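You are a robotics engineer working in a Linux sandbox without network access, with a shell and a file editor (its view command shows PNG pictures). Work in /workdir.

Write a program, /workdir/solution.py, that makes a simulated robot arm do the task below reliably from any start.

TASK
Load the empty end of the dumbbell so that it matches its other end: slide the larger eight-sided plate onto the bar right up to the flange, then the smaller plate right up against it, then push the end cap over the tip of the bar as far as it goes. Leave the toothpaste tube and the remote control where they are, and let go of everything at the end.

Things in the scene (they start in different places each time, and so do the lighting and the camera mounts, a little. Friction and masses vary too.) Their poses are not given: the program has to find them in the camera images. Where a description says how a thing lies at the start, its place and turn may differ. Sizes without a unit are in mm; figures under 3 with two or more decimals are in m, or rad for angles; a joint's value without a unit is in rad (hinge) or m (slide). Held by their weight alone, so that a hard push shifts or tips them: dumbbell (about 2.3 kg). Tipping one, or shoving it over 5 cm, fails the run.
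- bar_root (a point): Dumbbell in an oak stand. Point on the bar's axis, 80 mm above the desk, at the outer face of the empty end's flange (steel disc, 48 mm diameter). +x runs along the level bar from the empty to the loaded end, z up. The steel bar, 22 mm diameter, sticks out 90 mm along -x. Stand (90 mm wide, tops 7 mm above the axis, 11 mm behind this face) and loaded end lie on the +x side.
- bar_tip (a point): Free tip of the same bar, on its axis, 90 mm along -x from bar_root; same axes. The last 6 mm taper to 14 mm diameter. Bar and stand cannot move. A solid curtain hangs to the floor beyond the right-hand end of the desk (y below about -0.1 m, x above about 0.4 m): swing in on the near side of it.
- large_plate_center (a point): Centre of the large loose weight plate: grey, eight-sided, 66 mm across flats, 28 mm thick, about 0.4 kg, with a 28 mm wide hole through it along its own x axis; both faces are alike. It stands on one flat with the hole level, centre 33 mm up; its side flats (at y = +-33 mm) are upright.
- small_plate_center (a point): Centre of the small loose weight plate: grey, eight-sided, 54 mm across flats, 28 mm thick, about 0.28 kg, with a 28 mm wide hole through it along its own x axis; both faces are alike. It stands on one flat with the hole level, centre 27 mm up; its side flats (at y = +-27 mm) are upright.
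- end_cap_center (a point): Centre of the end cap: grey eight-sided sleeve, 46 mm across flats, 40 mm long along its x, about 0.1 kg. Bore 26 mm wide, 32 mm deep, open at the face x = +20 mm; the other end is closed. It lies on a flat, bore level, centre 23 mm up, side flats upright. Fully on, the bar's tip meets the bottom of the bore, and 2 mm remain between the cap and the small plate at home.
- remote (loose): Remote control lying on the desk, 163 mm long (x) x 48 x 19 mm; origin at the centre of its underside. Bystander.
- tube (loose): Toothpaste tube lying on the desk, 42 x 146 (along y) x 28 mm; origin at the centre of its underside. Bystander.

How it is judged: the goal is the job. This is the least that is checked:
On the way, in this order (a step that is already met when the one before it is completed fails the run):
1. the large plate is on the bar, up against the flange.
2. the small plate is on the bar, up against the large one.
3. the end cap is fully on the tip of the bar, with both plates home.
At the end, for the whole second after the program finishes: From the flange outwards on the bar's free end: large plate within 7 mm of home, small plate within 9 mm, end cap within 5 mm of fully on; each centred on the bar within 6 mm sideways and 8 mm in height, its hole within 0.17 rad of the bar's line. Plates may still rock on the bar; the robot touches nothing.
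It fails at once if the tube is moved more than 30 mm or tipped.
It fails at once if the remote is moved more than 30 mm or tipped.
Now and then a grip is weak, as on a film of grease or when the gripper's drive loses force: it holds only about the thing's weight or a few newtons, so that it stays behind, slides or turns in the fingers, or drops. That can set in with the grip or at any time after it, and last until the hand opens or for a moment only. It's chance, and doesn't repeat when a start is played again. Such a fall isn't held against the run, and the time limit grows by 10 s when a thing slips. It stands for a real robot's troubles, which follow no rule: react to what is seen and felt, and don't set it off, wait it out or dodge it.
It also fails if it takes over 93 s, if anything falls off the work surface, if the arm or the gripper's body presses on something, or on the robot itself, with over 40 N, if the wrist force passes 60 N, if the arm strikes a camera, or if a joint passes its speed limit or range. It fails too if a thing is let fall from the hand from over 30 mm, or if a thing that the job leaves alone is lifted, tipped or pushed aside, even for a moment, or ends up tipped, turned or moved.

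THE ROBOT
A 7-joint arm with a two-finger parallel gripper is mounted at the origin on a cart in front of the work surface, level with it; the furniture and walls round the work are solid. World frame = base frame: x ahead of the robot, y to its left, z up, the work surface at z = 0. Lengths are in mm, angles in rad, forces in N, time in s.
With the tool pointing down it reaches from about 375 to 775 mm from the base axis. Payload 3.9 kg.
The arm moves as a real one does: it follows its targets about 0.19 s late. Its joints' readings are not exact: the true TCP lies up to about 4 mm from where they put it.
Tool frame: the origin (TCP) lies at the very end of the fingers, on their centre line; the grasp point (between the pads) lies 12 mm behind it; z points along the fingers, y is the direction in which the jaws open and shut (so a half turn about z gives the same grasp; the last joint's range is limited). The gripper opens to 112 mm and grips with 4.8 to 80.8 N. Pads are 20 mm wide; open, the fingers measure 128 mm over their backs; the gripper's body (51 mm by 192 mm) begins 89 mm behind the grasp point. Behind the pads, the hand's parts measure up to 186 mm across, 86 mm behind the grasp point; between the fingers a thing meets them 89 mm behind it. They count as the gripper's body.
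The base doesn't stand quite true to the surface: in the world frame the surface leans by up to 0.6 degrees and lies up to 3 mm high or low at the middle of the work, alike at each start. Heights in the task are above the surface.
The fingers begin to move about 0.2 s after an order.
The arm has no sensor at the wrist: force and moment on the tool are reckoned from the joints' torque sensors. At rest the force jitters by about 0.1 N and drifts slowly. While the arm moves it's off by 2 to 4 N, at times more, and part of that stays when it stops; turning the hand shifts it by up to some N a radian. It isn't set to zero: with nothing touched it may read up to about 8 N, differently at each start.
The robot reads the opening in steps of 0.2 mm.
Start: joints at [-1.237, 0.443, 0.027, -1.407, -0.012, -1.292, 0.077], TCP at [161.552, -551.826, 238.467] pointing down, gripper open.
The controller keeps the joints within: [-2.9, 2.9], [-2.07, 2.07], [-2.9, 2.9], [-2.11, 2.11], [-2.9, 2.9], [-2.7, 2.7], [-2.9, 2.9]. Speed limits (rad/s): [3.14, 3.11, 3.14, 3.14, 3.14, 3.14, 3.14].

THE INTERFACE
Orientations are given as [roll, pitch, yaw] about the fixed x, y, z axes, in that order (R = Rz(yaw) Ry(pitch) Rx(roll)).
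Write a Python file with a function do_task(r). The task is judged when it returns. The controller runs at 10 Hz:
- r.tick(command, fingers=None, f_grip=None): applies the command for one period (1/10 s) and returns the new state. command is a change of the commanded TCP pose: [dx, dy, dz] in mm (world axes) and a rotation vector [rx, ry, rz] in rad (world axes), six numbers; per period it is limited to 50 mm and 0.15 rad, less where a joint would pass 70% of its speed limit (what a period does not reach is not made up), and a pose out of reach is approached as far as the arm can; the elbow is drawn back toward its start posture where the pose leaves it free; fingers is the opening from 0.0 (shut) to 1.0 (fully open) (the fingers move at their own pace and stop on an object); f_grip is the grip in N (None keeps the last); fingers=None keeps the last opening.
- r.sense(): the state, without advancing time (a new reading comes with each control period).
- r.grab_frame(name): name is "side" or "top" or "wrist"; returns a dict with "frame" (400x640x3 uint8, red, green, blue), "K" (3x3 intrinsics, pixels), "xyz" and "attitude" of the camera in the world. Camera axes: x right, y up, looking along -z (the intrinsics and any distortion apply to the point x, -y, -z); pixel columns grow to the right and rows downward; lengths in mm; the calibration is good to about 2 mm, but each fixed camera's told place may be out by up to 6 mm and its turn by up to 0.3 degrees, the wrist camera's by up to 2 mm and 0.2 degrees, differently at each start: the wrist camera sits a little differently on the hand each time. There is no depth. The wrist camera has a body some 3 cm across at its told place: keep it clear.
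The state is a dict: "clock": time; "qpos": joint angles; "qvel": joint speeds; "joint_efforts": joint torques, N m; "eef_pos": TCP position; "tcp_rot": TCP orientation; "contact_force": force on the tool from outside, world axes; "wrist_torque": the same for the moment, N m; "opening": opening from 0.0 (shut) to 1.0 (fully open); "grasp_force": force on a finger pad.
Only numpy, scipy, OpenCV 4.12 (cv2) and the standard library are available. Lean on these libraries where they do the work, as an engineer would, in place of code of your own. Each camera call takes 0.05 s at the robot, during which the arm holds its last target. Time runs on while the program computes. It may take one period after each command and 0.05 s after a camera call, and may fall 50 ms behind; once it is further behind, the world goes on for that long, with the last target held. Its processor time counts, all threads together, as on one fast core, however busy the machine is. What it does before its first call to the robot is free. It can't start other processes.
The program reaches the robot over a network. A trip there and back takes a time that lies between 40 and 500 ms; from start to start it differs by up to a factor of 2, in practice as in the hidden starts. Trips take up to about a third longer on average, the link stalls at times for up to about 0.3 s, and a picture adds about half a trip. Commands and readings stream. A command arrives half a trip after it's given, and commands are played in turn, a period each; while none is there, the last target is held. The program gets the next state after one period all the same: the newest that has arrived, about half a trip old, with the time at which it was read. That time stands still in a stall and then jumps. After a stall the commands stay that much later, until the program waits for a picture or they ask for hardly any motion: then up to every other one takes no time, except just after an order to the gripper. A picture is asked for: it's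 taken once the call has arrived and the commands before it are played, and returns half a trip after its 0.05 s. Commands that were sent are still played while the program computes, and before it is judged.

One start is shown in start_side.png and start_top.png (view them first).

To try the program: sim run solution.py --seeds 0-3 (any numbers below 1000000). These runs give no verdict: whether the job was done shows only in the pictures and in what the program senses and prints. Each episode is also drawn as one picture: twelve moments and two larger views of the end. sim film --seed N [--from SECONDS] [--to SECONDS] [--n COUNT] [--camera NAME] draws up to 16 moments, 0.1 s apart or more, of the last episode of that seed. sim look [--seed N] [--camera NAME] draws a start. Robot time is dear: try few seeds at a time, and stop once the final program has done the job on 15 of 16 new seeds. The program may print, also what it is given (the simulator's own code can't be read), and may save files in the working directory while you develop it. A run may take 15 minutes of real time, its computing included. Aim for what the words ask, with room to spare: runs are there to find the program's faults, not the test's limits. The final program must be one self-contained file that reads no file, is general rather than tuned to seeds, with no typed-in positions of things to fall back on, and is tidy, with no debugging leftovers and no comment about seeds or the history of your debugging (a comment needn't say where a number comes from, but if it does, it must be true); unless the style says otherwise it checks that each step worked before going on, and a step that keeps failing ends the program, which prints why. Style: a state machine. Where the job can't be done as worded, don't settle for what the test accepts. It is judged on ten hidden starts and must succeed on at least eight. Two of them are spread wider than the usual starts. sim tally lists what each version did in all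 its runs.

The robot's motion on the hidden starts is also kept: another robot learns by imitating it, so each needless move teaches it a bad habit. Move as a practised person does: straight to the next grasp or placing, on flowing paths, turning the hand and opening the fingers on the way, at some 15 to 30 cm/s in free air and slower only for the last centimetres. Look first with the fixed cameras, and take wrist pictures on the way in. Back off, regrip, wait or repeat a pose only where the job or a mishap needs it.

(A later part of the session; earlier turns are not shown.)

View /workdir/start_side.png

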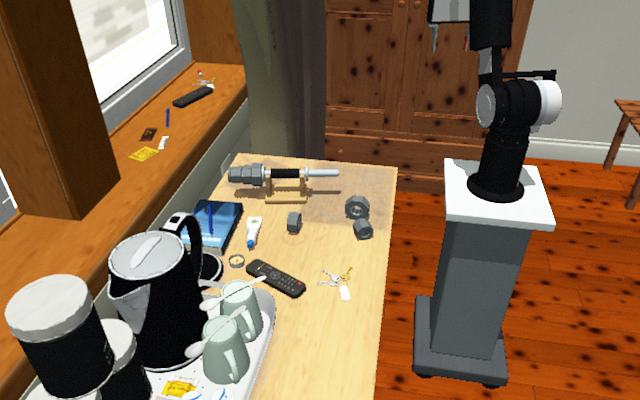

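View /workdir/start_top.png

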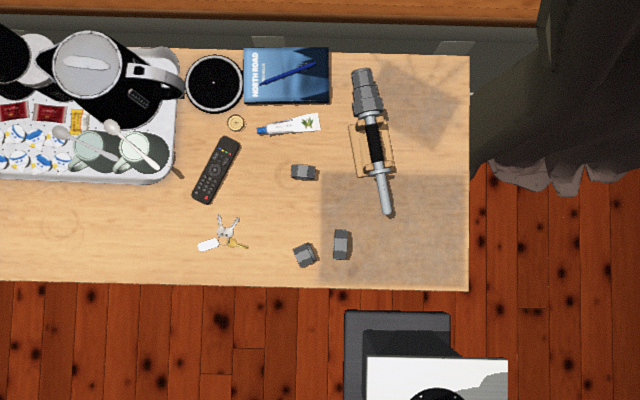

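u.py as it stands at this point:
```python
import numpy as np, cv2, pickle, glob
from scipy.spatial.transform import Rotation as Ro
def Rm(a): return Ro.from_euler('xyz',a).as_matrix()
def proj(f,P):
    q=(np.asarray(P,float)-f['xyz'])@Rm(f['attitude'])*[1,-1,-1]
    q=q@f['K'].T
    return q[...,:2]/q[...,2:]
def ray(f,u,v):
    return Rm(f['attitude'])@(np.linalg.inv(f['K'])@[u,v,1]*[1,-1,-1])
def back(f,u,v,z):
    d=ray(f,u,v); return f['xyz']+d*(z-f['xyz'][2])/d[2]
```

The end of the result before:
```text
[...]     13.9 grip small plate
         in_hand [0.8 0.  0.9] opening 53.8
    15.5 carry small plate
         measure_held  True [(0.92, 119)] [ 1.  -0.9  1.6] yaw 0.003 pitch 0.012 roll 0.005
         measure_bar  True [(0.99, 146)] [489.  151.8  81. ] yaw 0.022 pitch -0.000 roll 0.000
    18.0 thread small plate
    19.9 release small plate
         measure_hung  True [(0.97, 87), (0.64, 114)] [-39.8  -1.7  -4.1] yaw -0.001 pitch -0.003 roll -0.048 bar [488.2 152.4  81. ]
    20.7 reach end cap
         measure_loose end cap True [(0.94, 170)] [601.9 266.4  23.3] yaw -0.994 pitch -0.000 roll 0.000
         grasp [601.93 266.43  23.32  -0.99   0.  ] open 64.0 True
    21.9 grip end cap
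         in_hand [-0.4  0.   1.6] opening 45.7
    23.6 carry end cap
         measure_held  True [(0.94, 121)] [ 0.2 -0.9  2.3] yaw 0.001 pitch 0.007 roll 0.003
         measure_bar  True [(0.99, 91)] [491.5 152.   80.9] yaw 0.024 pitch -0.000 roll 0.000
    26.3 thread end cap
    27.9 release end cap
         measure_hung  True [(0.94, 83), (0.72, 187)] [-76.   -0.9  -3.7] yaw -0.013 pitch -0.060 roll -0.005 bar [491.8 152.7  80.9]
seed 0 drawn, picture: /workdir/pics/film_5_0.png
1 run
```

```bash
cd /workdir; cat > tk.py <<'E'
import pickle,sys,numpy as np
from u import Rm
L=pickle.load(open(f'data/r_{sys.argv[1]}.pkl','rb')); a,b=float(sys.argv[2]),float(sys.argv[3])
np.set_printoptions(suppress=True,linewidth=200,formatter={'float':lambda x:f'{x:6.1f}'})
for st,c,f,s,ax,by in L['ticks']:
    if a<=s['clock']<=b and (len(sys.argv)<5 or st in sys.argv[4:]):
        R=Rm([0,0,by]); g=s['eef_pos']+Rm(s['tcp_rot'])@[0,0,-12]
        print(f"{s['clock']:5.2f} {st[:6]:6}",c[:3],f'{c[3]:.2f} {c[4]:.2f} err',R.T@(g-c[:3]),'F',R.T@s['contact_force'],f"{f*112:.0f} {s['opening']*112:.1f} {s['grasp_force']:.0f}",*(ax[1:] if ax else ''))
E
python3 tk.py 417.50 4 29.5
```

View /workdir/pics/film_5_0.png

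```text
 4.01 reach  [ 474.0  266.5  193.9] -1.08 -0.00 err [ -10.3  -41.0    8.8] F [  -0.3    4.1   -3.0] 84 84.1 0
 4.11 reach  [ 480.4  293.4  182.1] -1.08 -0.00 err [ -13.4  -54.7   19.3] F [  -0.2    0.6   -2.5] 84 84.1 0
 4.21 reach  [ 486.8  320.2  166.7] -1.07 -0.00 err [ -13.8  -61.1   30.1] F [   0.9    2.1   -3.2] 84 84.1 0
 4.31 reach  [ 493.1  347.1  151.3] -1.06 -0.00 err [ -14.8  -63.8   36.0] F [   0.1    1.2   -4.9] 84 84.1 0
 4.41 reach  [ 499.2  373.0  135.9] -1.06 -0.00 err [ -16.0  -63.7   38.2] F [  -1.3    2.2   -4.4] 84 84.1 0
 4.51 reach  [ 503.6  391.6  124.1] -1.05 -0.00 err [ -14.6  -54.5   35.3] F [  -0.5    0.8   -2.3] 84 84.1 0
 4.61 reach  [ 505.6  399.9  118.7] -1.05 -0.00 err [ -11.5  -36.6   26.1] F [  -2.1    3.4   -3.4] 84 84.1 0
 4.82 reach  [ 505.0  401.2  117.5] -1.05 -0.00 err [  -4.0   -7.0    6.5] F [  -0.5    2.5   -4.2] 84 84.1 0
 4.92 reach  [ 500.4  402.6  113.2] -1.04 -0.00 err [   3.0   -4.7    7.9] F [  -0.4    2.6   -4.1] 84 84.1 0
 5.03 grip   [ 499.5  402.8  103.7] -1.04 -0.00 err [   5.0   -3.8   15.8] F [  -1.7    1.7   -4.1] 84 84.1 0
 5.12 grip   [ 499.5  402.8   90.4] -1.04 -0.00 err [   5.7   -1.0   26.3] F [  -0.7    1.6   -2.5] 84 84.1 0
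 5.22 grip   [ 499.5  402.8   76.6] -1.04 -0.00 err [   3.9    0.4   31.7] F [  -0.7    1.7   -0.9] 84 84.1 0
 5.33 grip   [ 499.5  402.8   62.8] -1.04 -0.00 err [   2.1    0.2   32.6] F [  -0.6    3.0   -5.2] 84 84.1 0
 5.42 grip   [ 499.5  402.8   49.5] -1.04 -0.00 err [   1.1   -0.1   31.8] F [  -0.6    0.8   -2.7] 84 84.1 0
 5.53 grip   [ 499.5  402.8   39.9] -1.04 -0.00 err [   0.6   -0.2   27.3] F [   0.0    0.8   -3.0] 84 84.1 0
 5.62 grip   [ 499.5  402.8   35.7] -1.04 -0.00 err [   0.2   -0.4   18.7] F [  -0.8    2.4   -4.3] 84 84.1 0
 5.72 grip   [ 499.5  402.8   35.1] -1.04 -0.00 err [  -0.1   -0.6    9.4] F [   1.3    0.8   -3.2] 84 84.1 0
 5.83 grip   [ 499.5  402.8   35.1] -1.04 -0.00 err [  -0.3   -0.6    3.8] F [  -0.7    2.8   -4.0] 84 84.1 0
 5.92 grip   [ 499.5  402.8   35.1] -1.04 -0.00 err [  -0.3   -0.6    1.6] F [   0.3    2.1   -3.6] 54 84.1 0
 6.03 grip   [ 499.5  402.8   35.1] -1.04 -0.00 err [  -0.7   -0.9    0.7] F [   0.0    2.7   -3.4] 54 84.1 0
 6.12 grip   [ 499.5  402.8   35.1] -1.04 -0.00 err [  -1.4   -1.4    0.1] F [   0.1    2.9   -4.3] 54 80.5 0
 6.22 grip   [ 499.5  402.8   35.1] -1.04 -0.00 err [  -1.6   -1.6   -0.3] F [   1.1    2.3   -4.4] 54 69.4 0
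 6.33 grip   [ 499.5  402.8   35.1] -1.04 -0.00 err [  -1.3   -1.3   -0.3] F [   0.4    2.4   -6.1] 54 65.8 45
 6.42 carry  [ 499.5  402.8   35.8] -1.04 -0.00 err [  -1.0   -1.1   -0.9] F [   0.6    2.5   -7.8] 54 65.8 45
 6.53 carry  [ 499.0  401.9   41.2] -1.04 -0.00 err [  -0.2    0.1   -6.1] F [   0.6    2.3   -8.4] 54 65.8 45
 6.62 carry  [ 495.1  394.8   53.2] -1.01 -0.00 err [   4.3    7.5  -17.5] F [   0.2    2.8   -7.6] 54 65.8 45
 6.72 carry  [ 486.2  378.8   70.0] -0.94 -0.00 err [  12.7   22.3  -32.1] F [   1.0    3.2  -10.3] 54 65.8 45
 6.83 carry  [ 473.8  356.6   87.4] -0.85 -0.00 err [  21.3   40.5  -39.1] F [  -0.3    4.6   -9.1] 54 65.8 45
 6.92 carry  [ 461.0  333.4  104.8] -0.75 -0.00 err [  27.5   49.6  -41.5] F [  -0.5    3.8   -7.7] 54 65.8 45
 7.02 carry  [ 448.1  310.3  121.6] -0.65 -0.00 err [  32.1   54.4  -42.5] F [  -0.8    1.9   -8.9] 54 65.8 45
 7.12 carry  [ 435.3  287.1  133.6] -0.56 -0.00 err [  32.5   54.4  -35.3] F [  -2.2    3.3   -5.5] 54 65.8 45
 7.22 carry  [ 422.5  264.0  139.0] -0.46 -0.00 err [  34.3   56.9  -25.4] F [  -2.0    3.1   -7.4] 54 65.8 45
 7.33 carry  [ 409.6  240.9  139.6] -0.36 -0.00 err [  33.3   54.8  -11.9] F [  -3.1    0.8   -7.5] 54 65.8 45
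 7.42 carry  [ 396.8  217.7  139.6] -0.27 -0.00 err [  32.3   53.7   -4.4] F [  -3.7    1.1   -8.4] 54 65.8 45
 7.53 carry  [ 383.9  194.6  139.6] -0.17 -0.00 err [  32.1   54.5   -1.3] F [  -2.6    1.2   -6.5] 54 65.8 45
 7.62 carry  [ 371.6  172.4  138.7] -0.08 -0.00 err [  30.8   55.4    0.6] F [  -3.9    1.6   -8.5] 54 65.8 45
 7.72 carry  [ 362.7  156.4  131.7] -0.01 -0.00 err [  26.8   48.9    7.9] F [  -4.8    0.6   -8.9] 54 65.8 45
 7.83 carry  [ 358.8  149.2  118.0] 0.02 -0.00 err [  19.1   34.6   20.2] F [  -6.1   -1.9   -6.5] 54 65.8 45
 7.92 carry  [ 358.3  148.3  102.3] 0.02 0.00 err [  11.1   18.1   30.1] F [  -4.9   -2.3  -10.9] 54 65.8 45
 8.03 carry  [ 358.3  148.3   88.5] 0.02 0.00 err [   6.7    7.7   35.3] F [  -5.8   -1.5   -6.0] 54 65.8 45
 8.12 carry  [ 358.3  148.3   81.6] 0.02 0.00 err [   4.3    3.8   29.2] F [  -5.8   -0.8   -6.8] 54 65.8 45
 8.22 carry  [ 358.3  148.3   80.6] 0.02 0.00 err [   2.8    2.3   17.3] F [  -7.1   -1.5   -6.7] 54 65.8 45
 8.44 carry  [ 358.6  148.4   80.7] 0.02 0.00 err [   1.4    1.1    4.3] F [  -6.8   -1.7   -6.5] 54 65.8 45
 8.53 carry  [ 361.3  148.7   80.8] 0.02 0.00 err [  -1.8    0.5    2.6] F [  -5.5   -1.2   -6.8] 54 65.8 45
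 8.64 carry  [ 366.3  149.2   81.0] 0.02 0.00 err [  -7.0   -0.5    1.4] F [  -6.0   -1.4   -6.4] 54 65.8 45
 8.74 carry  [ 371.3  149.7   81.2] 0.02 0.00 err [ -12.2   -1.1   -0.2] F [  -6.7   -1.8   -7.3] 54 65.8 45
 8.84 carry  [ 374.0  150.0   81.3] 0.02 0.00 err [  -9.8    0.0   -0.2] F [  -5.8   -0.4   -7.0] 54 65.8 45
 8.94 thread [ 378.4  150.1   81.3] 0.02 -0.00 err [  -9.1   -0.3    0.2] F [  -6.7   -1.4   -7.0] 54 65.8 45 [-120.2    0.0   -0.2]
 9.04 thread [ 384.4  150.3   81.3] 0.02 -0.00 err [ -11.1   -1.4    0.5] F [  -7.4   -2.5   -7.7] 54 65.8 45 [-115.1   -0.3    0.3]
 9.14 thread [ 392.4  150.7   81.2] 0.02 -0.00 err [ -14.5   -2.2    0.8] F [  -6.7   -2.3   -7.5] 54 65.8 45 [-111.1   -1.4    0.5]
 9.24 thread [ 400.4  151.3   81.0] 0.02 -0.00 err [ -16.8   -1.6    1.0] F [  -7.1   -1.6   -6.4] 54 65.8 45 [-106.5   -1.8    0.7]
 9.33 thread [ 408.4  151.6   80.9] 0.02 -0.00 err [ -18.2   -1.3    1.0] F [  -5.5   -0.8   -6.6] 54 65.8 45 [-100.8   -0.9    0.7]
 9.44 thread [ 416.4  151.9   80.8] 0.02 -0.00 err [ -17.9   -1.0    1.0] F [  -7.2   -1.1   -7.9] 54 65.8 45 [ -94.2   -0.4    0.6]
 9.54 thread [ 424.4  152.1   80.7] 0.02 -0.00 err [ -18.1   -0.7    0.8] F [  -5.5   -2.3   -8.1] 54 65.8 45 [ -85.9    0.0    0.4]
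 9.64 thread [ 432.4  152.2   80.6] 0.02 -0.00 err [ -19.6   -0.5    0.6] F [  -6.1   -2.7   -7.3] 54 65.8 45 [ -78.1    0.3    0.2]
 9.74 thread [ 440.4  152.3   80.6] 0.02 -0.00 err [ -22.4   -0.4    0.6] F [  -6.4   -2.6   -7.5] 54 65.8 45 [ -71.6    0.4   -0.0]
 9.84 thread [ 448.4  152.3   80.6] 0.02 -0.00 err [ -23.2    0.1    0.7] F [  -5.3   -1.9   -6.1] 54 65.8 45 [ -66.4    0.5   -0.0]
 9.94 thread [ 455.6  152.3   80.6] 0.02 -0.00 err [ -22.7    0.5    0.7] F [  -6.0   -2.5   -5.7] 54 65.8 45 [ -59.2    0.8    0.1]
10.04 thread [ 459.9  152.2   80.6] 0.02 -0.00 err [ -19.3    0.8    0.6] F [  -7.4   -1.2   -7.4] 54 65.8 45 [ -51.5    1.0    0.0]
10.14 thread [ 462.5  152.0   80.6] 0.02 -0.00 err [ -14.4    1.1    0.5] F [  -4.7    0.0   -6.7] 54 65.8 45 [ -43.8    1.2   -0.1]
10.24 thread [ 464.0  151.8   80.7] 0.02 -0.00 err [  -9.5    0.7    0.4] F [  -5.0   -1.5   -7.4] 54 65.8 45 [ -36.2    1.2   -0.2]
10.34 thread [ 465.2  151.7   80.7] 0.02 -0.00 err [  -6.3    0.4    0.3] F [  -5.6   -2.1   -7.0] 54 65.8 45 [ -29.8    0.6   -0.3]
10.44 thread [ 466.4  151.7   80.8] 0.02 -0.00 err [  -4.7    0.1    0.3] F [  -5.7   -1.0   -7.3] 54 65.8 45 [ -25.5    0.2   -0.3]
10.54 thread [ 467.6  151.8   80.8] 0.02 -0.00 err [  -4.0   -0.1    0.5] F [  -6.1   -0.8   -7.5] 54 65.8 45 [ -22.7   -0.2   -0.2]
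10.64 thread [ 468.8  151.9   80.8] 0.02 -0.00 err [  -3.8   -0.3    0.6] F [  -5.6   -1.4   -7.0] 54 65.8 45 [ -20.8   -0.4    0.0]
10.74 thread [ 470.0  152.0   80.8] 0.02 -0.00 err [  -3.6   -0.4    0.7] F [  -5.7   -0.9   -6.6] 54 65.8 45 [ -19.3   -0.5    0.1]
10.84 thread [ 471.2  152.1   80.8] 0.02 -0.00 err [  -3.6   -0.5    0.7] F [  -6.0   -0.8   -5.9] 54 65.8 45 [ -18.0   -0.5    0.2]
10.94 thread [ 472.4  152.3   80.7] 0.02 -0.00 err [  -3.6   -0.6    0.7] F [  -6.2   -0.7   -7.0] 54 65.8 45 [ -16.7   -0.5    0.2]
11.04 thread [ 473.6  152.4   80.7] 0.02 -0.00 err [  -3.9   -0.6    0.7] F [  -7.6   -0.8   -7.1] 54 65.8 45 [ -15.5   -0.4    0.2]
11.14 thread [ 474.8  152.5   80.7] 0.02 -0.00 err [  -5.1   -0.8    0.4] F [ -11.2   -1.1   -6.6] 54 65.8 45 [ -14.7   -0.4    0.1]
11.24 releas [ 474.8  152.5   80.7] 0.02 -0.00 err [  -4.0   -0.8    0.2] F [ -11.5   -1.8   -7.7] 84 65.8 45
11.34 releas [ 474.8  152.5   80.7] 0.02 -0.00 err [  -2.1   -0.6    0.3] F [ -11.6   -1.2   -9.0] 84 65.8 45
11.44 releas [ 474.8  152.5   80.7] 0.02 -0.00 err [  -0.9   -0.5    0.4] F [ -11.1   -1.4   -9.1] 84 65.8 45
11.54 releas [ 474.8  152.5   80.7] 0.02 -0.00 err [   0.8   -0.4    1.0] F [  -6.2   -0.7   -3.5] 84 72.5 0
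11.64 releas [ 474.8  152.5   81.6] 0.02 -0.00 err [   1.1   -0.4   -0.0] F [  -7.0   -0.7   -3.6] 84 81.9 0
11.74 releas [ 474.8  152.5   89.1] 0.02 -0.00 err [   1.2   -0.2   -7.6] F [  -6.4   -0.9   -3.8] 84 83.8 0
11.84 releas [ 474.8  152.5  104.2] 0.02 -0.00 err [   1.3   -0.1  -22.8] F [  -6.3   -1.0   -3.9] 84 84.1 0
11.94 releas [ 474.8  152.5  122.1] 0.02 -0.00 err [  -0.6   -0.8  -40.0] F [  -5.0   -0.7   -4.9] 84 84.1 0
12.04 releas [ 474.8  152.5  137.2] 0.02 -0.00 err [  -1.9   -1.3  -47.0] F [  -6.1   -1.7   -5.2] 84 84.1 0
12.32 reach  [ 474.7  152.9  144.7] 0.02 -0.00 err [   0.8   -1.1  -14.2] F [  -6.8    0.7   -2.2] 84 84.1 0
12.43 reach  [ 473.3  156.4  145.7] -0.02 -0.00 err [   1.5   -4.8   -9.0] F [  -6.4   -1.2   -3.8] 72 84.1 0
12.53 reach  [ 470.4  164.2  145.7] -0.10 -0.00 err [   4.2  -12.6   -4.1] F [  -4.6   -1.8   -3.2] 72 84.1 0
12.62 reach  [ 466.3  175.1  145.7] -0.22 -0.00 err [   7.2  -19.5   -1.4] F [  -5.5   -0.9   -4.0] 72 80.5 0
12.72 reach  [ 462.0  186.3  145.7] -0.34 -0.00 err [   9.4  -24.8    0.1] F [  -4.8   -1.1   -3.2] 72 73.2 0
12.82 reach  [ 457.8  197.6  145.7] -0.47 -0.00 err [  10.5  -26.9    2.1] F [  -3.6   -1.2   -3.0] 72 72.2 0
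12.93 reach  [ 453.5  208.9  145.7] -0.59 -0.00 err [  11.2  -27.3    4.1] F [  -3.7   -1.1   -3.2] 72 72.0 0
13.03 reach  [ 449.3  220.2  145.7] -0.71 -0.00 err [  11.4  -27.3    4.7] F [  -4.3   -0.1   -2.8] 72 72.0 0
13.12 reach  [ 445.0  231.5  145.7] -0.83 -0.00 err [  11.4  -27.3    4.7] F [  -3.9    0.6   -2.5] 72 72.0 0
13.22 reach  [ 440.7  242.8  145.7] -0.95 -0.00 err [  11.3  -27.3    4.6] F [  -2.4    0.1   -3.5] 72 72.0 0
13.32 reach  [ 436.5  254.1  145.7] -1.07 -0.00 err [  11.3  -27.2    4.6] F [  -4.1    0.9   -2.3] 72 72.0 0
13.43 reach  [ 432.2  265.4  144.4] -1.20 -0.00 err [  11.3  -27.2    5.8] F [  -2.4    3.4   -3.6] 72 72.0 0
13.52 reach  [ 428.1  276.2  135.8] -1.31 -0.00 err [  11.5  -27.6   14.2] F [  -1.1    2.8   -2.5] 72 72.0 0
13.62 reach  [ 425.2  284.0  122.3] -1.40 -0.00 err [   9.5  -23.4   25.5] F [   1.6   -0.3   -3.6] 72 72.0 0
13.72 reach  [ 423.9  287.5  113.7] -1.43 -0.00 err [   5.9  -16.7   27.3] F [   2.3    2.5   -3.9] 72 72.0 0
13.94 reach  [ 423.1  289.0  112.0] -1.44 -0.00 err [   4.1   -2.4   12.1] F [  -0.9    2.5   -3.7] 72 72.0 0
14.04 grip   [ 422.4  290.0  108.2] -1.44 -0.00 err [   4.1   -2.1   12.2] F [   1.2    3.0   -2.8] 72 72.0 0
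14.14 grip   [ 422.4  290.0   99.6] -1.44 -0.00 err [   3.6   -2.9   17.1] F [   1.5    2.8   -3.0] 72 72.0 0
14.24 grip   [ 422.4  290.0   87.8] -1.44 -0.00 err [   2.1   -1.6   23.7] F [   1.2    1.3   -1.8] 72 72.0 0
14.34 grip   [ 422.4  290.0   75.4] -1.44 -0.00 err [  -0.3    1.6   27.3] F [   1.5    1.3   -3.1] 72 72.0 0
14.44 grip   [ 422.4  290.0   63.1] -1.44 -0.00 err [  -1.0    2.1   28.4] F [   2.3    0.9   -3.3] 72 72.0 0
14.54 grip   [ 422.4  290.0   50.7] -1.44 -0.00 err [  -0.8    1.3   28.6] F [   0.5    1.2   -3.5] 72 72.0 0
14.64 grip   [ 422.4  290.0   38.9] -1.44 -0.00 err [  -0.4    0.4   28.1] F [   2.2    0.8   -4.5] 72 72.0 0
14.74 grip   [ 422.4  290.0   30.3] -1.44 -0.00 err [  -0.1   -0.0   24.4] F [   2.0    1.4   -3.5] 72 72.0 0
14.83 grip   [ 422.4  290.0   26.5] -1.44 -0.00 err [  -0.2   -0.2   17.7] F [   2.4    0.7   -2.7] 72 72.0 0
14.94 grip   [ 422.4  290.0   26.0] -1.44 -0.00 err [  -0.2   -0.6    8.5] F [   2.6    1.6   -3.9] 72 72.0 0
15.03 grip   [ 422.4  290.0   26.0] -1.44 -0.00 err [  -0.2   -0.7    3.8] F [   1.8    1.6   -3.2] 72 72.0 0
15.14 grip   [ 422.4  290.0   26.0] -1.44 -0.00 err [  -0.0   -0.5    1.7] F [   0.5    1.4   -2.5] 42 72.0 0
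15.24 grip   [ 422.4  290.0   26.0] -1.44 -0.00 err [   0.0   -0.5    0.8] F [   1.2    1.1   -2.0] 42 72.0 0
15.34 grip   [ 422.4  290.0   26.0] -1.44 -0.00 err [  -0.2   -0.6    0.1] F [   1.2    0.9   -2.5] 42 68.7 0
15.44 grip   [ 422.4  290.0   26.0] -1.44 -0.00 err [  -0.4   -0.8   -0.7] F [   0.9    0.7   -2.9] 42 57.5 0
15.53 grip   [ 422.4  290.0   26.0] -1.44 -0.00 err [  -0.3   -0.8   -0.9] F [  -6.2   -0.3   23.5] 42 53.8 45
15.64 carry  [ 422.4  290.0   26.9] -1.44 -0.00 err [  -0.0   -0.8   -1.7] F [  -2.5    0.2   17.0] 42 53.8 45
15.74 carry  [ 422.2  289.6   33.5] -1.43 -0.00 err [   0.2   -0.4   -8.3] F [   0.2    0.9   10.2] 42 53.8 45
15.84 carry  [ 420.6  286.0   46.2] -1.40 -0.00 err [   1.6    3.0  -20.6] F [   0.5    0.6   -6.3] 42 53.8 45
15.94 carry  [ 416.9  277.8   60.1] -1.31 -0.00 err [   4.9   10.2  -29.3] F [   2.3    3.4   -7.2] 42 53.8 45
16.04 carry  [ 411.7  266.5   72.8] -1.19 -0.00 err [   8.8   18.2  -30.7] F [   2.5    1.2   -6.1] 42 53.8 45
16.14 carry  [ 406.4  254.7   79.4] -1.07 -0.00 err [  11.7   23.6  -24.2] F [   1.1    2.0   -6.0] 42 53.8 45
16.24 carry  [ 401.0  242.9   80.2] -0.95 -0.00 err [  13.0   26.0  -13.2] F [   0.8    2.6   -3.9] 42 53.8 45
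16.34 carry  [ 395.7  231.2   80.2] -0.83 -0.00 err [  13.6   26.9   -5.3] F [  -0.6    1.7   -3.6] 42 53.8 45
16.40 carry  [ 390.4  219.4   80.2] -0.71 -0.00 err [  15.3   31.4   -2.8] F [  -0.6    1.9   -6.3] 42 53.8 45
16.54 carry  [ 385.0  207.6   80.2] -0.59 -0.00 err [  11.9   25.8   -0.6] F [  -0.2    3.2   -5.3] 42 53.8 45
16.64 carry  [ 379.7  195.9   80.2] -0.47 -0.00 err [  12.4   26.9   -0.1] F [  -3.4    3.8   -6.2] 42 53.8 45
16.74 carry  [ 374.3  184.1   80.2] -0.34 -0.00 err [  13.0   28.1   -0.0] F [  -2.9    2.9   -5.9] 42 53.8 45
16.84 carry  [ 369.0  172.3   80.2] -0.22 -0.00 err [  13.1   28.5   -0.0] F [  -2.6    1.7   -4.3] 42 53.8 45
16.94 carry  [ 363.8  161.0   80.2] -0.10 -0.00 err [  13.0   28.3    0.1] F [  -3.7   -0.7   -7.1] 42 53.8 45
17.04 carry  [ 360.1  152.9   80.2] -0.02 -0.00 err [  11.5   26.4    0.2] F [  -4.5    2.7   -3.8] 42 53.8 45
17.14 carry  [ 358.5  149.2   80.2] 0.02 -0.00 err [   8.7   17.2    0.1] F [  -5.2   -0.0   -5.6] 42 53.8 45
17.24 carry  [ 358.3  148.8   80.2] 0.02 -0.00 err [   4.8    7.3    0.6] F [  -6.3   -2.4   -6.1] 42 53.8 45
17.48 carry  [ 358.6  148.8   80.2] 0.02 -0.00 err [   0.9   -0.6    2.3] F [  -6.6   -4.2   -6.7] 42 53.8 45
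17.58 carry  [ 360.9  149.0   80.1] 0.02 -0.00 err [  -1.6   -0.6    2.7] F [  -6.8   -3.8   -7.7] 42 53.8 45
17.68 carry  [ 365.5  149.3   79.9] 0.02 -0.00 err [  -6.6   -1.2    2.3] F [  -7.3   -3.4   -7.6] 42 53.8 45
17.78 carry  [ 370.7  149.8   79.7] 0.02 -0.00 err [ -12.0   -1.9    0.9] F [  -8.2   -2.0   -6.5] 42 53.8 45
17.88 carry  [ 375.3  150.1   79.5] 0.02 -0.00 err [ -12.0    0.0    0.7] F [  -6.6   -1.1   -7.3] 42 53.8 45
17.98 carry  [ 377.7  150.3   79.4] 0.02 -0.00 err [  -8.7    0.4    0.8] F [  -5.5   -2.0   -4.8] 42 53.8 45
18.08 thread [ 382.0  150.3   79.2] 0.02 -0.00 err [  -8.5   -0.6    0.9] F [  -4.4   -0.6   -4.6] 42 53.8 45 [-119.0    0.4    0.9]
18.18 thread [ 388.0  150.6   79.0] 0.02 -0.00 err [ -10.8   -1.8    1.0] F [  -5.4   -1.2   -6.5] 42 53.8 45 [-114.5   -0.6    0.7]
18.28 thread [ 396.0  151.1   78.9] 0.02 -0.00 err [ -14.5   -1.8    1.1] F [  -5.3   -2.0   -6.6] 42 53.8 45 [-110.8   -1.7    0.7]
18.38 thread [ 404.0  151.6   78.8] 0.02 -0.00 err [ -16.8   -1.4    1.1] F [  -5.8   -2.3   -5.2] 42 53.8 45 [-106.5   -1.4    0.6]
18.48 thread [ 411.9  151.9   78.7] 0.02 -0.00 err [ -17.6   -1.1    1.0] F [  -5.0   -2.1   -4.8] 42 53.8 45 [-100.8   -0.7    0.5]
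18.58 thread [ 419.9  152.1   78.6] 0.02 -0.00 err [ -17.9   -0.8    0.9] F [  -5.3   -1.7   -4.9] 42 53.8 45 [ -93.6   -0.3    0.3]
18.68 thread [ 427.9  152.3   78.6] 0.02 -0.00 err [ -18.1   -0.5    0.7] F [  -7.2   -0.2   -5.6] 42 53.8 45 [ -85.9    0.1    0.1]
18.78 thread [ 433.5  152.3   78.6] 0.02 -0.00 err [ -15.8   -0.3    0.6] F [  -5.9   -0.4   -6.1] 42 53.8 45 [ -78.1    0.3   -0.0]
18.88 thread [ 436.9  152.3   78.6] 0.02 -0.00 err [ -11.7   -0.0    0.5] F [  -4.3   -2.7   -6.0] 42 53.8 45 [ -70.2    0.5   -0.2]
18.98 thread [ 438.9  152.2   78.7] 0.02 -0.00 err [  -8.0    0.1    0.4] F [  -5.0   -2.7   -6.4] 42 53.8 45 [ -62.8    0.7   -0.2]
19.08 thread [ 440.1  152.1   78.7] 0.02 -0.00 err [  -5.2    0.3    0.3] F [  -4.4   -2.6   -5.8] 42 53.8 45 [ -57.0    0.7   -0.3]
19.18 thread [ 441.3  152.0   78.8] 0.02 -0.00 err [  -4.0    0.6    0.3] F [  -5.6   -1.1   -6.2] 42 53.8 45 [ -53.1    0.8   -0.3]
19.28 thread [ 442.5  151.8   78.9] 0.02 -0.00 err [  -3.3    0.5    0.4] F [  -5.3   -0.8   -6.3] 42 53.8 45 [ -50.6    0.8   -0.3]
19.38 thread [ 443.7  151.7   78.9] 0.02 -0.00 err [  -3.0    0.3    0.5] F [  -6.5   -1.2   -7.1] 42 53.8 45 [ -48.7    0.6   -0.1]
19.48 thread [ 444.9  151.7   78.9] 0.02 -0.00 err [  -2.9    0.1    0.6] F [  -5.8   -1.0   -6.4] 42 53.8 45 [ -47.3    0.3    0.1]
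19.58 thread [ 446.1  151.7   78.8] 0.02 -0.00 err [  -2.8   -0.1    0.7] F [  -4.6   -0.2   -5.9] 42 53.8 45 [ -45.9    0.0    0.1]
19.68 thread [ 447.3  151.8   78.8] 0.02 -0.00 err [  -2.8   -0.2    0.7] F [  -5.4   -0.1   -4.7] 42 53.8 45 [ -44.7   -0.2    0.2]
19.78 thread [ 448.5  151.9   78.8] 0.02 -0.00 err [  -3.4   -0.4    0.6] F [  -7.9   -0.1   -4.3] 42 53.8 45 [ -43.4   -0.3    0.2]
19.88 thread [ 449.7  152.0   78.8] 0.02 -0.00 err [  -4.5   -0.6    0.3] F [ -11.5    0.1   -3.9] 42 53.8 45 [ -42.8   -0.4    0.0]
19.98 releas [ 449.7  152.0   78.8] 0.02 -0.00 err [  -3.6   -0.7    0.2] F [ -11.0   -0.8   -3.3] 72 53.8 45
20.08 releas [ 449.7  152.0   78.8] 0.02 -0.00 err [  -2.3   -0.7    0.2] F [ -10.3    0.6   -4.1] 72 53.8 45
20.18 releas [ 449.7  152.0   78.8] 0.02 -0.00 err [  -0.9   -0.6    0.6] F [  -5.0   -0.2   -2.7] 72 57.1 0
20.28 releas [ 449.7  152.0   79.7] 0.02 -0.00 err [  -0.1   -0.6   -0.1] F [  -5.9   -1.0   -3.2] 72 68.0 0
20.38 releas [ 449.7  152.0   87.2] 0.02 -0.00 err [   0.0   -0.5   -7.7] F [  -5.6   -1.2   -3.2] 72 71.5 0
20.48 releas [ 449.7  152.0  102.3] 0.02 -0.00 err [   0.1   -0.6  -22.6] F [  -4.4   -1.1   -3.8] 72 72.0 0
20.58 releas [ 449.7  152.0  120.2] 0.02 -0.00 err [  -1.0   -1.1  -35.5] F [  -4.8   -0.3   -4.1] 72 72.0 0
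20.68 releas [ 449.7  152.0  135.3] 0.02 -0.00 err [  -0.5   -0.8  -37.6] F [  -5.4   -1.5   -4.7] 72 72.0 0
20.90 reach  [ 450.5  152.5  142.8] 0.02 -0.00 err [   0.4   -0.8  -14.9] F [  -6.9   -1.4   -3.7] 72 72.0 0
21.01 reach  [ 456.4  157.0  143.8] -0.02 -0.00 err [  -6.2   -5.4   -9.4] F [  -6.2   -0.9   -3.6] 64 72.0 0
21.11 reach  [ 469.7  167.1  143.8] -0.11 -0.00 err [ -18.3  -13.9   -4.1] F [  -6.7   -1.6   -3.1] 64 72.0 0
21.21 reach  [ 488.1  181.2  143.8] -0.23 -0.00 err [ -30.5  -23.4    2.0] F [  -6.6   -0.6   -0.9] 64 68.7 0
21.31 reach  [ 507.3  195.8  143.8] -0.36 -0.00 err [ -37.5  -30.2    5.4] F [  -8.2    0.1   -3.3] 64 64.6 0
21.41 reach  [ 526.5  210.4  143.8] -0.49 -0.00 err [ -41.1  -32.8    6.1] F [  -4.1    0.4   -3.4] 64 64.2 0
21.51 reach  [ 545.7  225.0  143.8] -0.61 -0.00 err [ -42.4  -33.7    6.1] F [  -4.4    1.3   -4.2] 64 63.9 0
21.61 reach  [ 564.9  239.5  142.5] -0.74 -0.00 err [ -42.9  -34.1    7.4] F [  -4.7    0.3   -3.9] 64 63.9 0
21.71 reach  [ 583.3  253.6  133.6] -0.86 -0.00 err [ -42.2  -33.7   16.3] F [  -4.1    1.8   -3.3] 64 63.9 0
21.80 reach  [ 596.6  263.7  119.4] -0.95 -0.00 err [ -37.7  -30.5   28.7] F [  -2.1    1.8   -2.1] 64 63.9 0
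21.91 reach  [ 602.5  268.2  110.5] -0.99 -0.00 err [ -23.9  -20.7   30.3] F [  -1.7    1.6   -1.5] 64 63.9 0
22.12 grip   [ 602.6  267.6  108.6] -0.99 0.00 err [  -2.2   -5.4   11.5] F [  -0.1    2.3   -4.4] 64 63.9 0
22.23 grip   [ 601.9  266.4  104.2] -0.99 0.00 err [   0.8   -2.6   12.7] F [  -0.2    2.2   -4.1] 64 63.9 0
22.32 grip   [ 601.9  266.4   94.3] -0.99 0.00 err [  -0.5    0.8   19.5] F [  -1.0    2.0   -3.9] 64 63.9 0
22.43 grip   [ 601.9  266.4   80.6] -0.99 0.00 err [   1.0    4.2   28.7] F [   0.4    3.8   -2.3] 64 63.9 0
22.52 grip   [ 601.9  266.4   66.3] -0.99 0.00 err [   1.0    2.7   33.0] F [   0.4    2.2   -2.7] 64 63.9 0
22.62 grip   [ 601.9  266.4   51.9] -0.99 0.00 err [   0.6    1.2   33.8] F [  -0.7    2.0   -4.2] 64 63.9 0
22.73 grip   [ 601.9  266.4   38.2] -0.99 0.00 err [   0.3    0.3   32.9] F [  -0.3    1.6   -4.6] 64 63.9 0
22.82 grip   [ 601.9  266.4   28.3] -0.99 0.00 err [   0.2   -0.1   28.3] F [  -0.4    4.1   -2.7] 64 63.9 0
22.93 grip   [ 601.9  266.4   23.9] -0.99 0.00 err [  -0.0   -0.3   19.4] F [  -0.8    1.3   -3.6] 64 63.9 0
23.02 grip   [ 601.9  266.4   23.3] -0.99 0.00 err [  -0.3   -0.5    9.7] F [  -1.1    0.1   -2.8] 64 63.9 0
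23.12 grip   [ 601.9  266.4   23.3] -0.99 0.00 err [  -0.3   -0.6    3.9] F [  -1.0    0.4   -2.6] 64 63.9 0
23.23 grip   [ 601.9  266.4   23.3] -0.99 0.00 err [  -0.1   -0.5    1.8] F [  -1.7    2.2   -2.9] 34 63.9 0
23.32 grip   [ 601.9  266.4   23.3] -0.99 0.00 err [  -0.0   -0.5    0.7] F [  -1.2    2.2   -3.4] 34 63.9 0
23.43 grip   [ 601.9  266.4   23.3] -0.99 0.00 err [  -0.3   -0.6   -0.4] F [  -1.2    2.1   -3.2] 34 60.6 0
23.52 grip   [ 601.9  266.4   23.3] -0.99 0.00 err [  -0.6   -0.7   -1.3] F [  -1.5    2.1   -2.6] 34 49.5 1
23.62 grip   [ 601.9  266.4   23.3] -0.99 0.00 err [  -0.4   -0.7   -1.6] F [  -4.0    1.6   10.4] 34 45.7 45
23.73 carry  [ 601.9  266.4   24.0] -0.99 0.00 err [  -0.3   -0.7   -2.3] F [  -3.3    1.5    9.4] 34 45.7 45
23.82 carry  [ 601.9  266.4   29.5] -0.99 0.00 err [  -0.2   -0.7   -7.7] F [  -2.0    1.7    6.9] 34 45.7 45
23.93 carry  [ 601.9  266.4   41.8] -0.99 0.00 err [  -0.5   -0.8  -19.9] F [  -1.4    1.4   -5.0] 34 45.7 45
24.02 carry  [ 601.9  266.4   58.9] -0.99 0.00 err [  -0.7   -0.6  -32.8] F [   0.3    2.0   -6.5] 34 45.7 45
24.12 carry  [ 601.0  266.0   76.6] -0.99 0.00 err [  -2.2   -1.4  -40.2] F [  -0.5    1.9   -5.8] 34 45.7 45
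24.23 carry  [ 593.4  262.3   94.4] -0.96 0.00 err [   6.3    2.4  -41.3] F [   1.6    1.1   -4.1] 34 45.7 45
24.32 carry  [ 576.5  254.2  112.2] -0.89 0.00 err [  23.0    9.8  -40.7] F [  -1.3    0.3   -3.5] 34 45.7 45
24.43 carry  [ 552.9  242.9  129.3] -0.79 0.00 err [  43.2   19.0  -38.0] F [  -0.0    2.2   -2.9] 34 45.7 45
24.52 carry  [ 528.4  231.1  141.6] -0.69 0.00 err [  53.8   23.7  -32.6] F [  -1.2    3.7   -4.3] 34 45.7 45
24.62 carry  [ 503.8  219.4  147.1] -0.59 0.00 err [  57.9   25.5  -21.2] F [  -0.7    1.8   -4.1] 34 45.7 45
24.73 carry  [ 479.3  207.6  147.7] -0.48 0.00 err [  58.5   25.8   -8.5] F [  -4.2    1.8   -2.4] 34 45.7 45
24.82 carry  [ 454.8  195.8  147.7] -0.38 0.00 err [  59.3   26.1   -0.6] F [  -2.0    0.6   -5.0] 34 45.7 45
24.93 carry  [ 430.3  184.1  147.0] -0.28 0.00 err [  59.4   26.2    3.3] F [  -2.8    2.0   -4.0] 34 45.7 45
25.02 carry  [ 405.7  172.3  140.9] -0.18 0.00 err [  59.4   26.2   10.2] F [  -3.7    0.1   -4.9] 34 45.7 45
25.12 carry  [ 382.1  161.0  128.5] -0.08 0.00 err [  58.6   25.9   21.3] F [  -3.7   -0.1   -4.5] 34 45.7 45
25.23 carry  [ 365.2  152.8  113.6] -0.01 0.00 err [  51.5   22.7   30.9] F [  -5.6   -0.8   -3.7] 34 45.7 45
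25.32 carry  [ 357.6  149.2   98.6] 0.02 0.00 err [  36.9   15.6   35.8] F [  -6.5    0.4   -3.5] 34 45.7 45
25.43 carry  [ 356.7  148.8   86.2] 0.03 -0.00 err [  20.9    8.7   35.4] F [  -6.0   -0.8   -5.7] 34 45.7 45
25.52 carry  [ 356.7  148.8   80.2] 0.03 -0.00 err [  11.1    4.1   29.9] F [  -7.4   -0.7   -2.4] 34 45.7 45
25.62 carry  [ 356.7  148.8   79.4] 0.03 -0.00 err [   6.4    1.7   19.1] F [  -5.9   -1.6   -3.6] 34 45.7 45
25.84 carry  [ 357.0  148.8   79.4] 0.03 -0.00 err [   2.6    0.7    6.1] F [  -6.3   -1.1   -3.2] 34 45.7 45
25.94 carry  [ 359.2  148.9   79.3] 0.03 -0.00 err [  -0.7    0.1    3.7] F [  -5.7   -1.7   -2.9] 34 45.7 45
26.04 carry  [ 363.6  149.3   79.1] 0.03 -0.00 err [  -5.5   -0.4    2.4] F [  -5.4   -0.9   -1.2] 34 45.7 45
26.14 carry  [ 368.4  149.6   78.9] 0.03 -0.00 err [ -11.0   -1.3    0.9] F [  -6.2   -2.9   -3.4] 34 45.7 45
26.24 carry  [ 372.7  149.9   78.7] 0.02 -0.00 err [ -12.0    0.0    0.4] F [  -7.0   -2.0   -3.9] 34 45.7 45
26.34 carry  [ 375.0  150.1   78.6] 0.02 -0.00 err [  -8.2    0.4    0.7] F [  -6.4   -1.7   -5.2] 34 45.7 45
26.44 thread [ 379.3  150.1   78.5] 0.02 0.00 err [  -8.3   -0.5    0.8] F [  -7.0   -2.6   -3.9] 34 45.7 45 [-124.5    0.4    0.7]
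26.54 thread [ 385.3  150.4   78.4] 0.02 0.00 err [ -10.7   -1.7    1.0] F [  -7.1   -2.2   -4.2] 34 45.7 45 [-120.3   -0.6    0.7]
26.64 thread [ 393.3  150.9   78.2] 0.02 0.00 err [ -14.4   -1.9    1.1] F [  -7.2   -2.6   -5.2] 34 45.7 45 [-116.7   -1.6    0.7]
26.74 thread [ 399.7  151.4   78.1] 0.02 0.00 err [ -15.1   -1.5    1.1] F [  -6.3   -2.5   -4.8] 34 45.7 45 [-112.4   -1.6    0.7]
26.84 thread [ 403.5  151.6   78.0] 0.02 0.00 err [ -12.6   -1.3    0.8] F [  -6.5   -3.2   -6.4] 34 45.7 45 [-106.7   -0.9    0.6]
26.92 thread [ 405.8  151.8   77.9] 0.02 0.00 err [ -10.1   -1.1    0.6] F [  -6.5   -2.4   -5.7] 34 45.7 45 [-100.4   -0.4    0.2]
26.92 thread [ 407.2  151.8   78.0] 0.02 0.00 err [ -11.5   -1.1    0.6] F [  -6.5   -2.4   -5.7] 34 45.7 45 [ -95.5   -0.2   -0.1]
27.14 thread [ 408.4  151.9   78.0] 0.02 0.00 err [  -4.0   -0.7    0.5] F [  -5.1   -1.3   -5.4] 34 45.7 45 [ -95.5   -0.2   -0.1]
27.24 thread [ 409.6  151.9   78.0] 0.02 0.00 err [  -4.3   -0.5    0.5] F [  -5.1   -0.6   -5.4] 34 45.7 45 [ -86.9    0.3   -0.1]
27.34 thread [ 410.8  151.8   78.0] 0.02 0.00 err [  -4.9   -0.4    0.6] F [  -5.2   -1.1   -6.7] 34 45.7 45 [ -86.0    0.4   -0.1]
27.44 thread [ 412.0  151.8   78.0] 0.02 0.00 err [  -5.1   -0.3    0.5] F [  -5.0   -1.6   -6.1] 34 45.7 45 [ -85.4    0.5   -0.1]
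27.54 thread [ 413.2  151.7   78.0] 0.02 0.00 err [  -5.1   -0.2    0.5] F [  -5.5   -1.4   -5.6] 34 45.7 45 [ -84.4    0.5   -0.1]
27.64 thread [ 414.4  151.6   78.1] 0.02 0.00 err [  -5.1   -0.1    0.5] F [  -6.2   -1.3   -6.5] 34 45.7 45 [ -83.2    0.5   -0.1]
27.74 thread [ 415.6  151.5   78.1] 0.02 0.00 err [  -5.0   -0.0    0.5] F [  -6.4   -1.8   -6.9] 34 45.7 45 [ -81.9    0.5   -0.1]
27.84 thread [ 416.8  151.5   78.1] 0.02 0.00 err [  -5.0    0.1    0.5] F [  -7.1   -1.4   -6.7] 34 45.7 45 [ -80.7    0.5   -0.1]
27.94 thread [ 418.0  151.4   78.1] 0.02 0.00 err [  -5.6    0.0    0.4] F [ -10.5   -0.1   -4.4] 34 45.7 45 [ -79.5    0.4   -0.1]
28.04 releas [ 418.0  151.4   78.1] 0.02 0.00 err [  -5.4   -0.1    0.3] F [ -13.2   -0.4   -2.7] 64 45.7 45
28.14 releas [ 418.0  151.4   78.1] 0.02 0.00 err [  -4.4   -0.4    0.3] F [ -12.7   -0.2   -3.2] 64 45.7 45
28.24 releas [ 418.0  151.4   78.1] 0.02 0.00 err [  -3.1   -0.4    0.3] F [ -12.6   -0.7   -4.3] 64 45.7 45
28.34 releas [ 418.0  151.4   78.1] 0.02 0.00 err [  -2.2   -0.5    0.3] F [ -12.0   -0.8   -3.1] 64 45.7 45
28.44 releas [ 418.0  151.4   78.1] 0.02 0.00 err [  -0.7   -0.1    0.8] F [  -5.9   -1.0   -3.4] 64 51.6 0
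28.54 releas [ 418.0  151.4   79.1] 0.02 0.00 err [  -0.2   -0.1    0.0] F [  -5.4   -1.3   -3.7] 64 61.6 0
28.64 releas [ 418.0  151.4   86.5] 0.02 0.00 err [  -0.2   -0.1   -7.4] F [  -5.5   -1.1   -3.6] 64 63.7 0
28.74 releas [ 418.0  151.4  101.7] 0.02 0.00 err [  -0.2   -0.1  -22.6] F [  -5.4   -1.1   -3.6] 64 63.9 0
28.83 releas [ 418.0  151.4  119.5] 0.02 0.00 err [  -0.2   -0.1  -40.4] F [  -5.3   -0.9   -3.7] 64 63.9 0
28.94 releas [ 418.0  151.4  134.7] 0.02 0.00 err [   0.0    0.1  -55.1] F [  -4.5   -1.3   -3.8] 64 63.9 0
29.33 releas [ 418.0  151.4  142.1] 0.02 0.00 err [   1.1   -0.1  -15.5] F [  -5.3   -1.2   -2.1] 64 63.9 0
29.43 releas [ 418.0  151.4  143.1] 0.02 0.00 err [   0.4   -0.6  -10.0] F [  -5.3   -1.4   -3.9] 64 63.9 0
```

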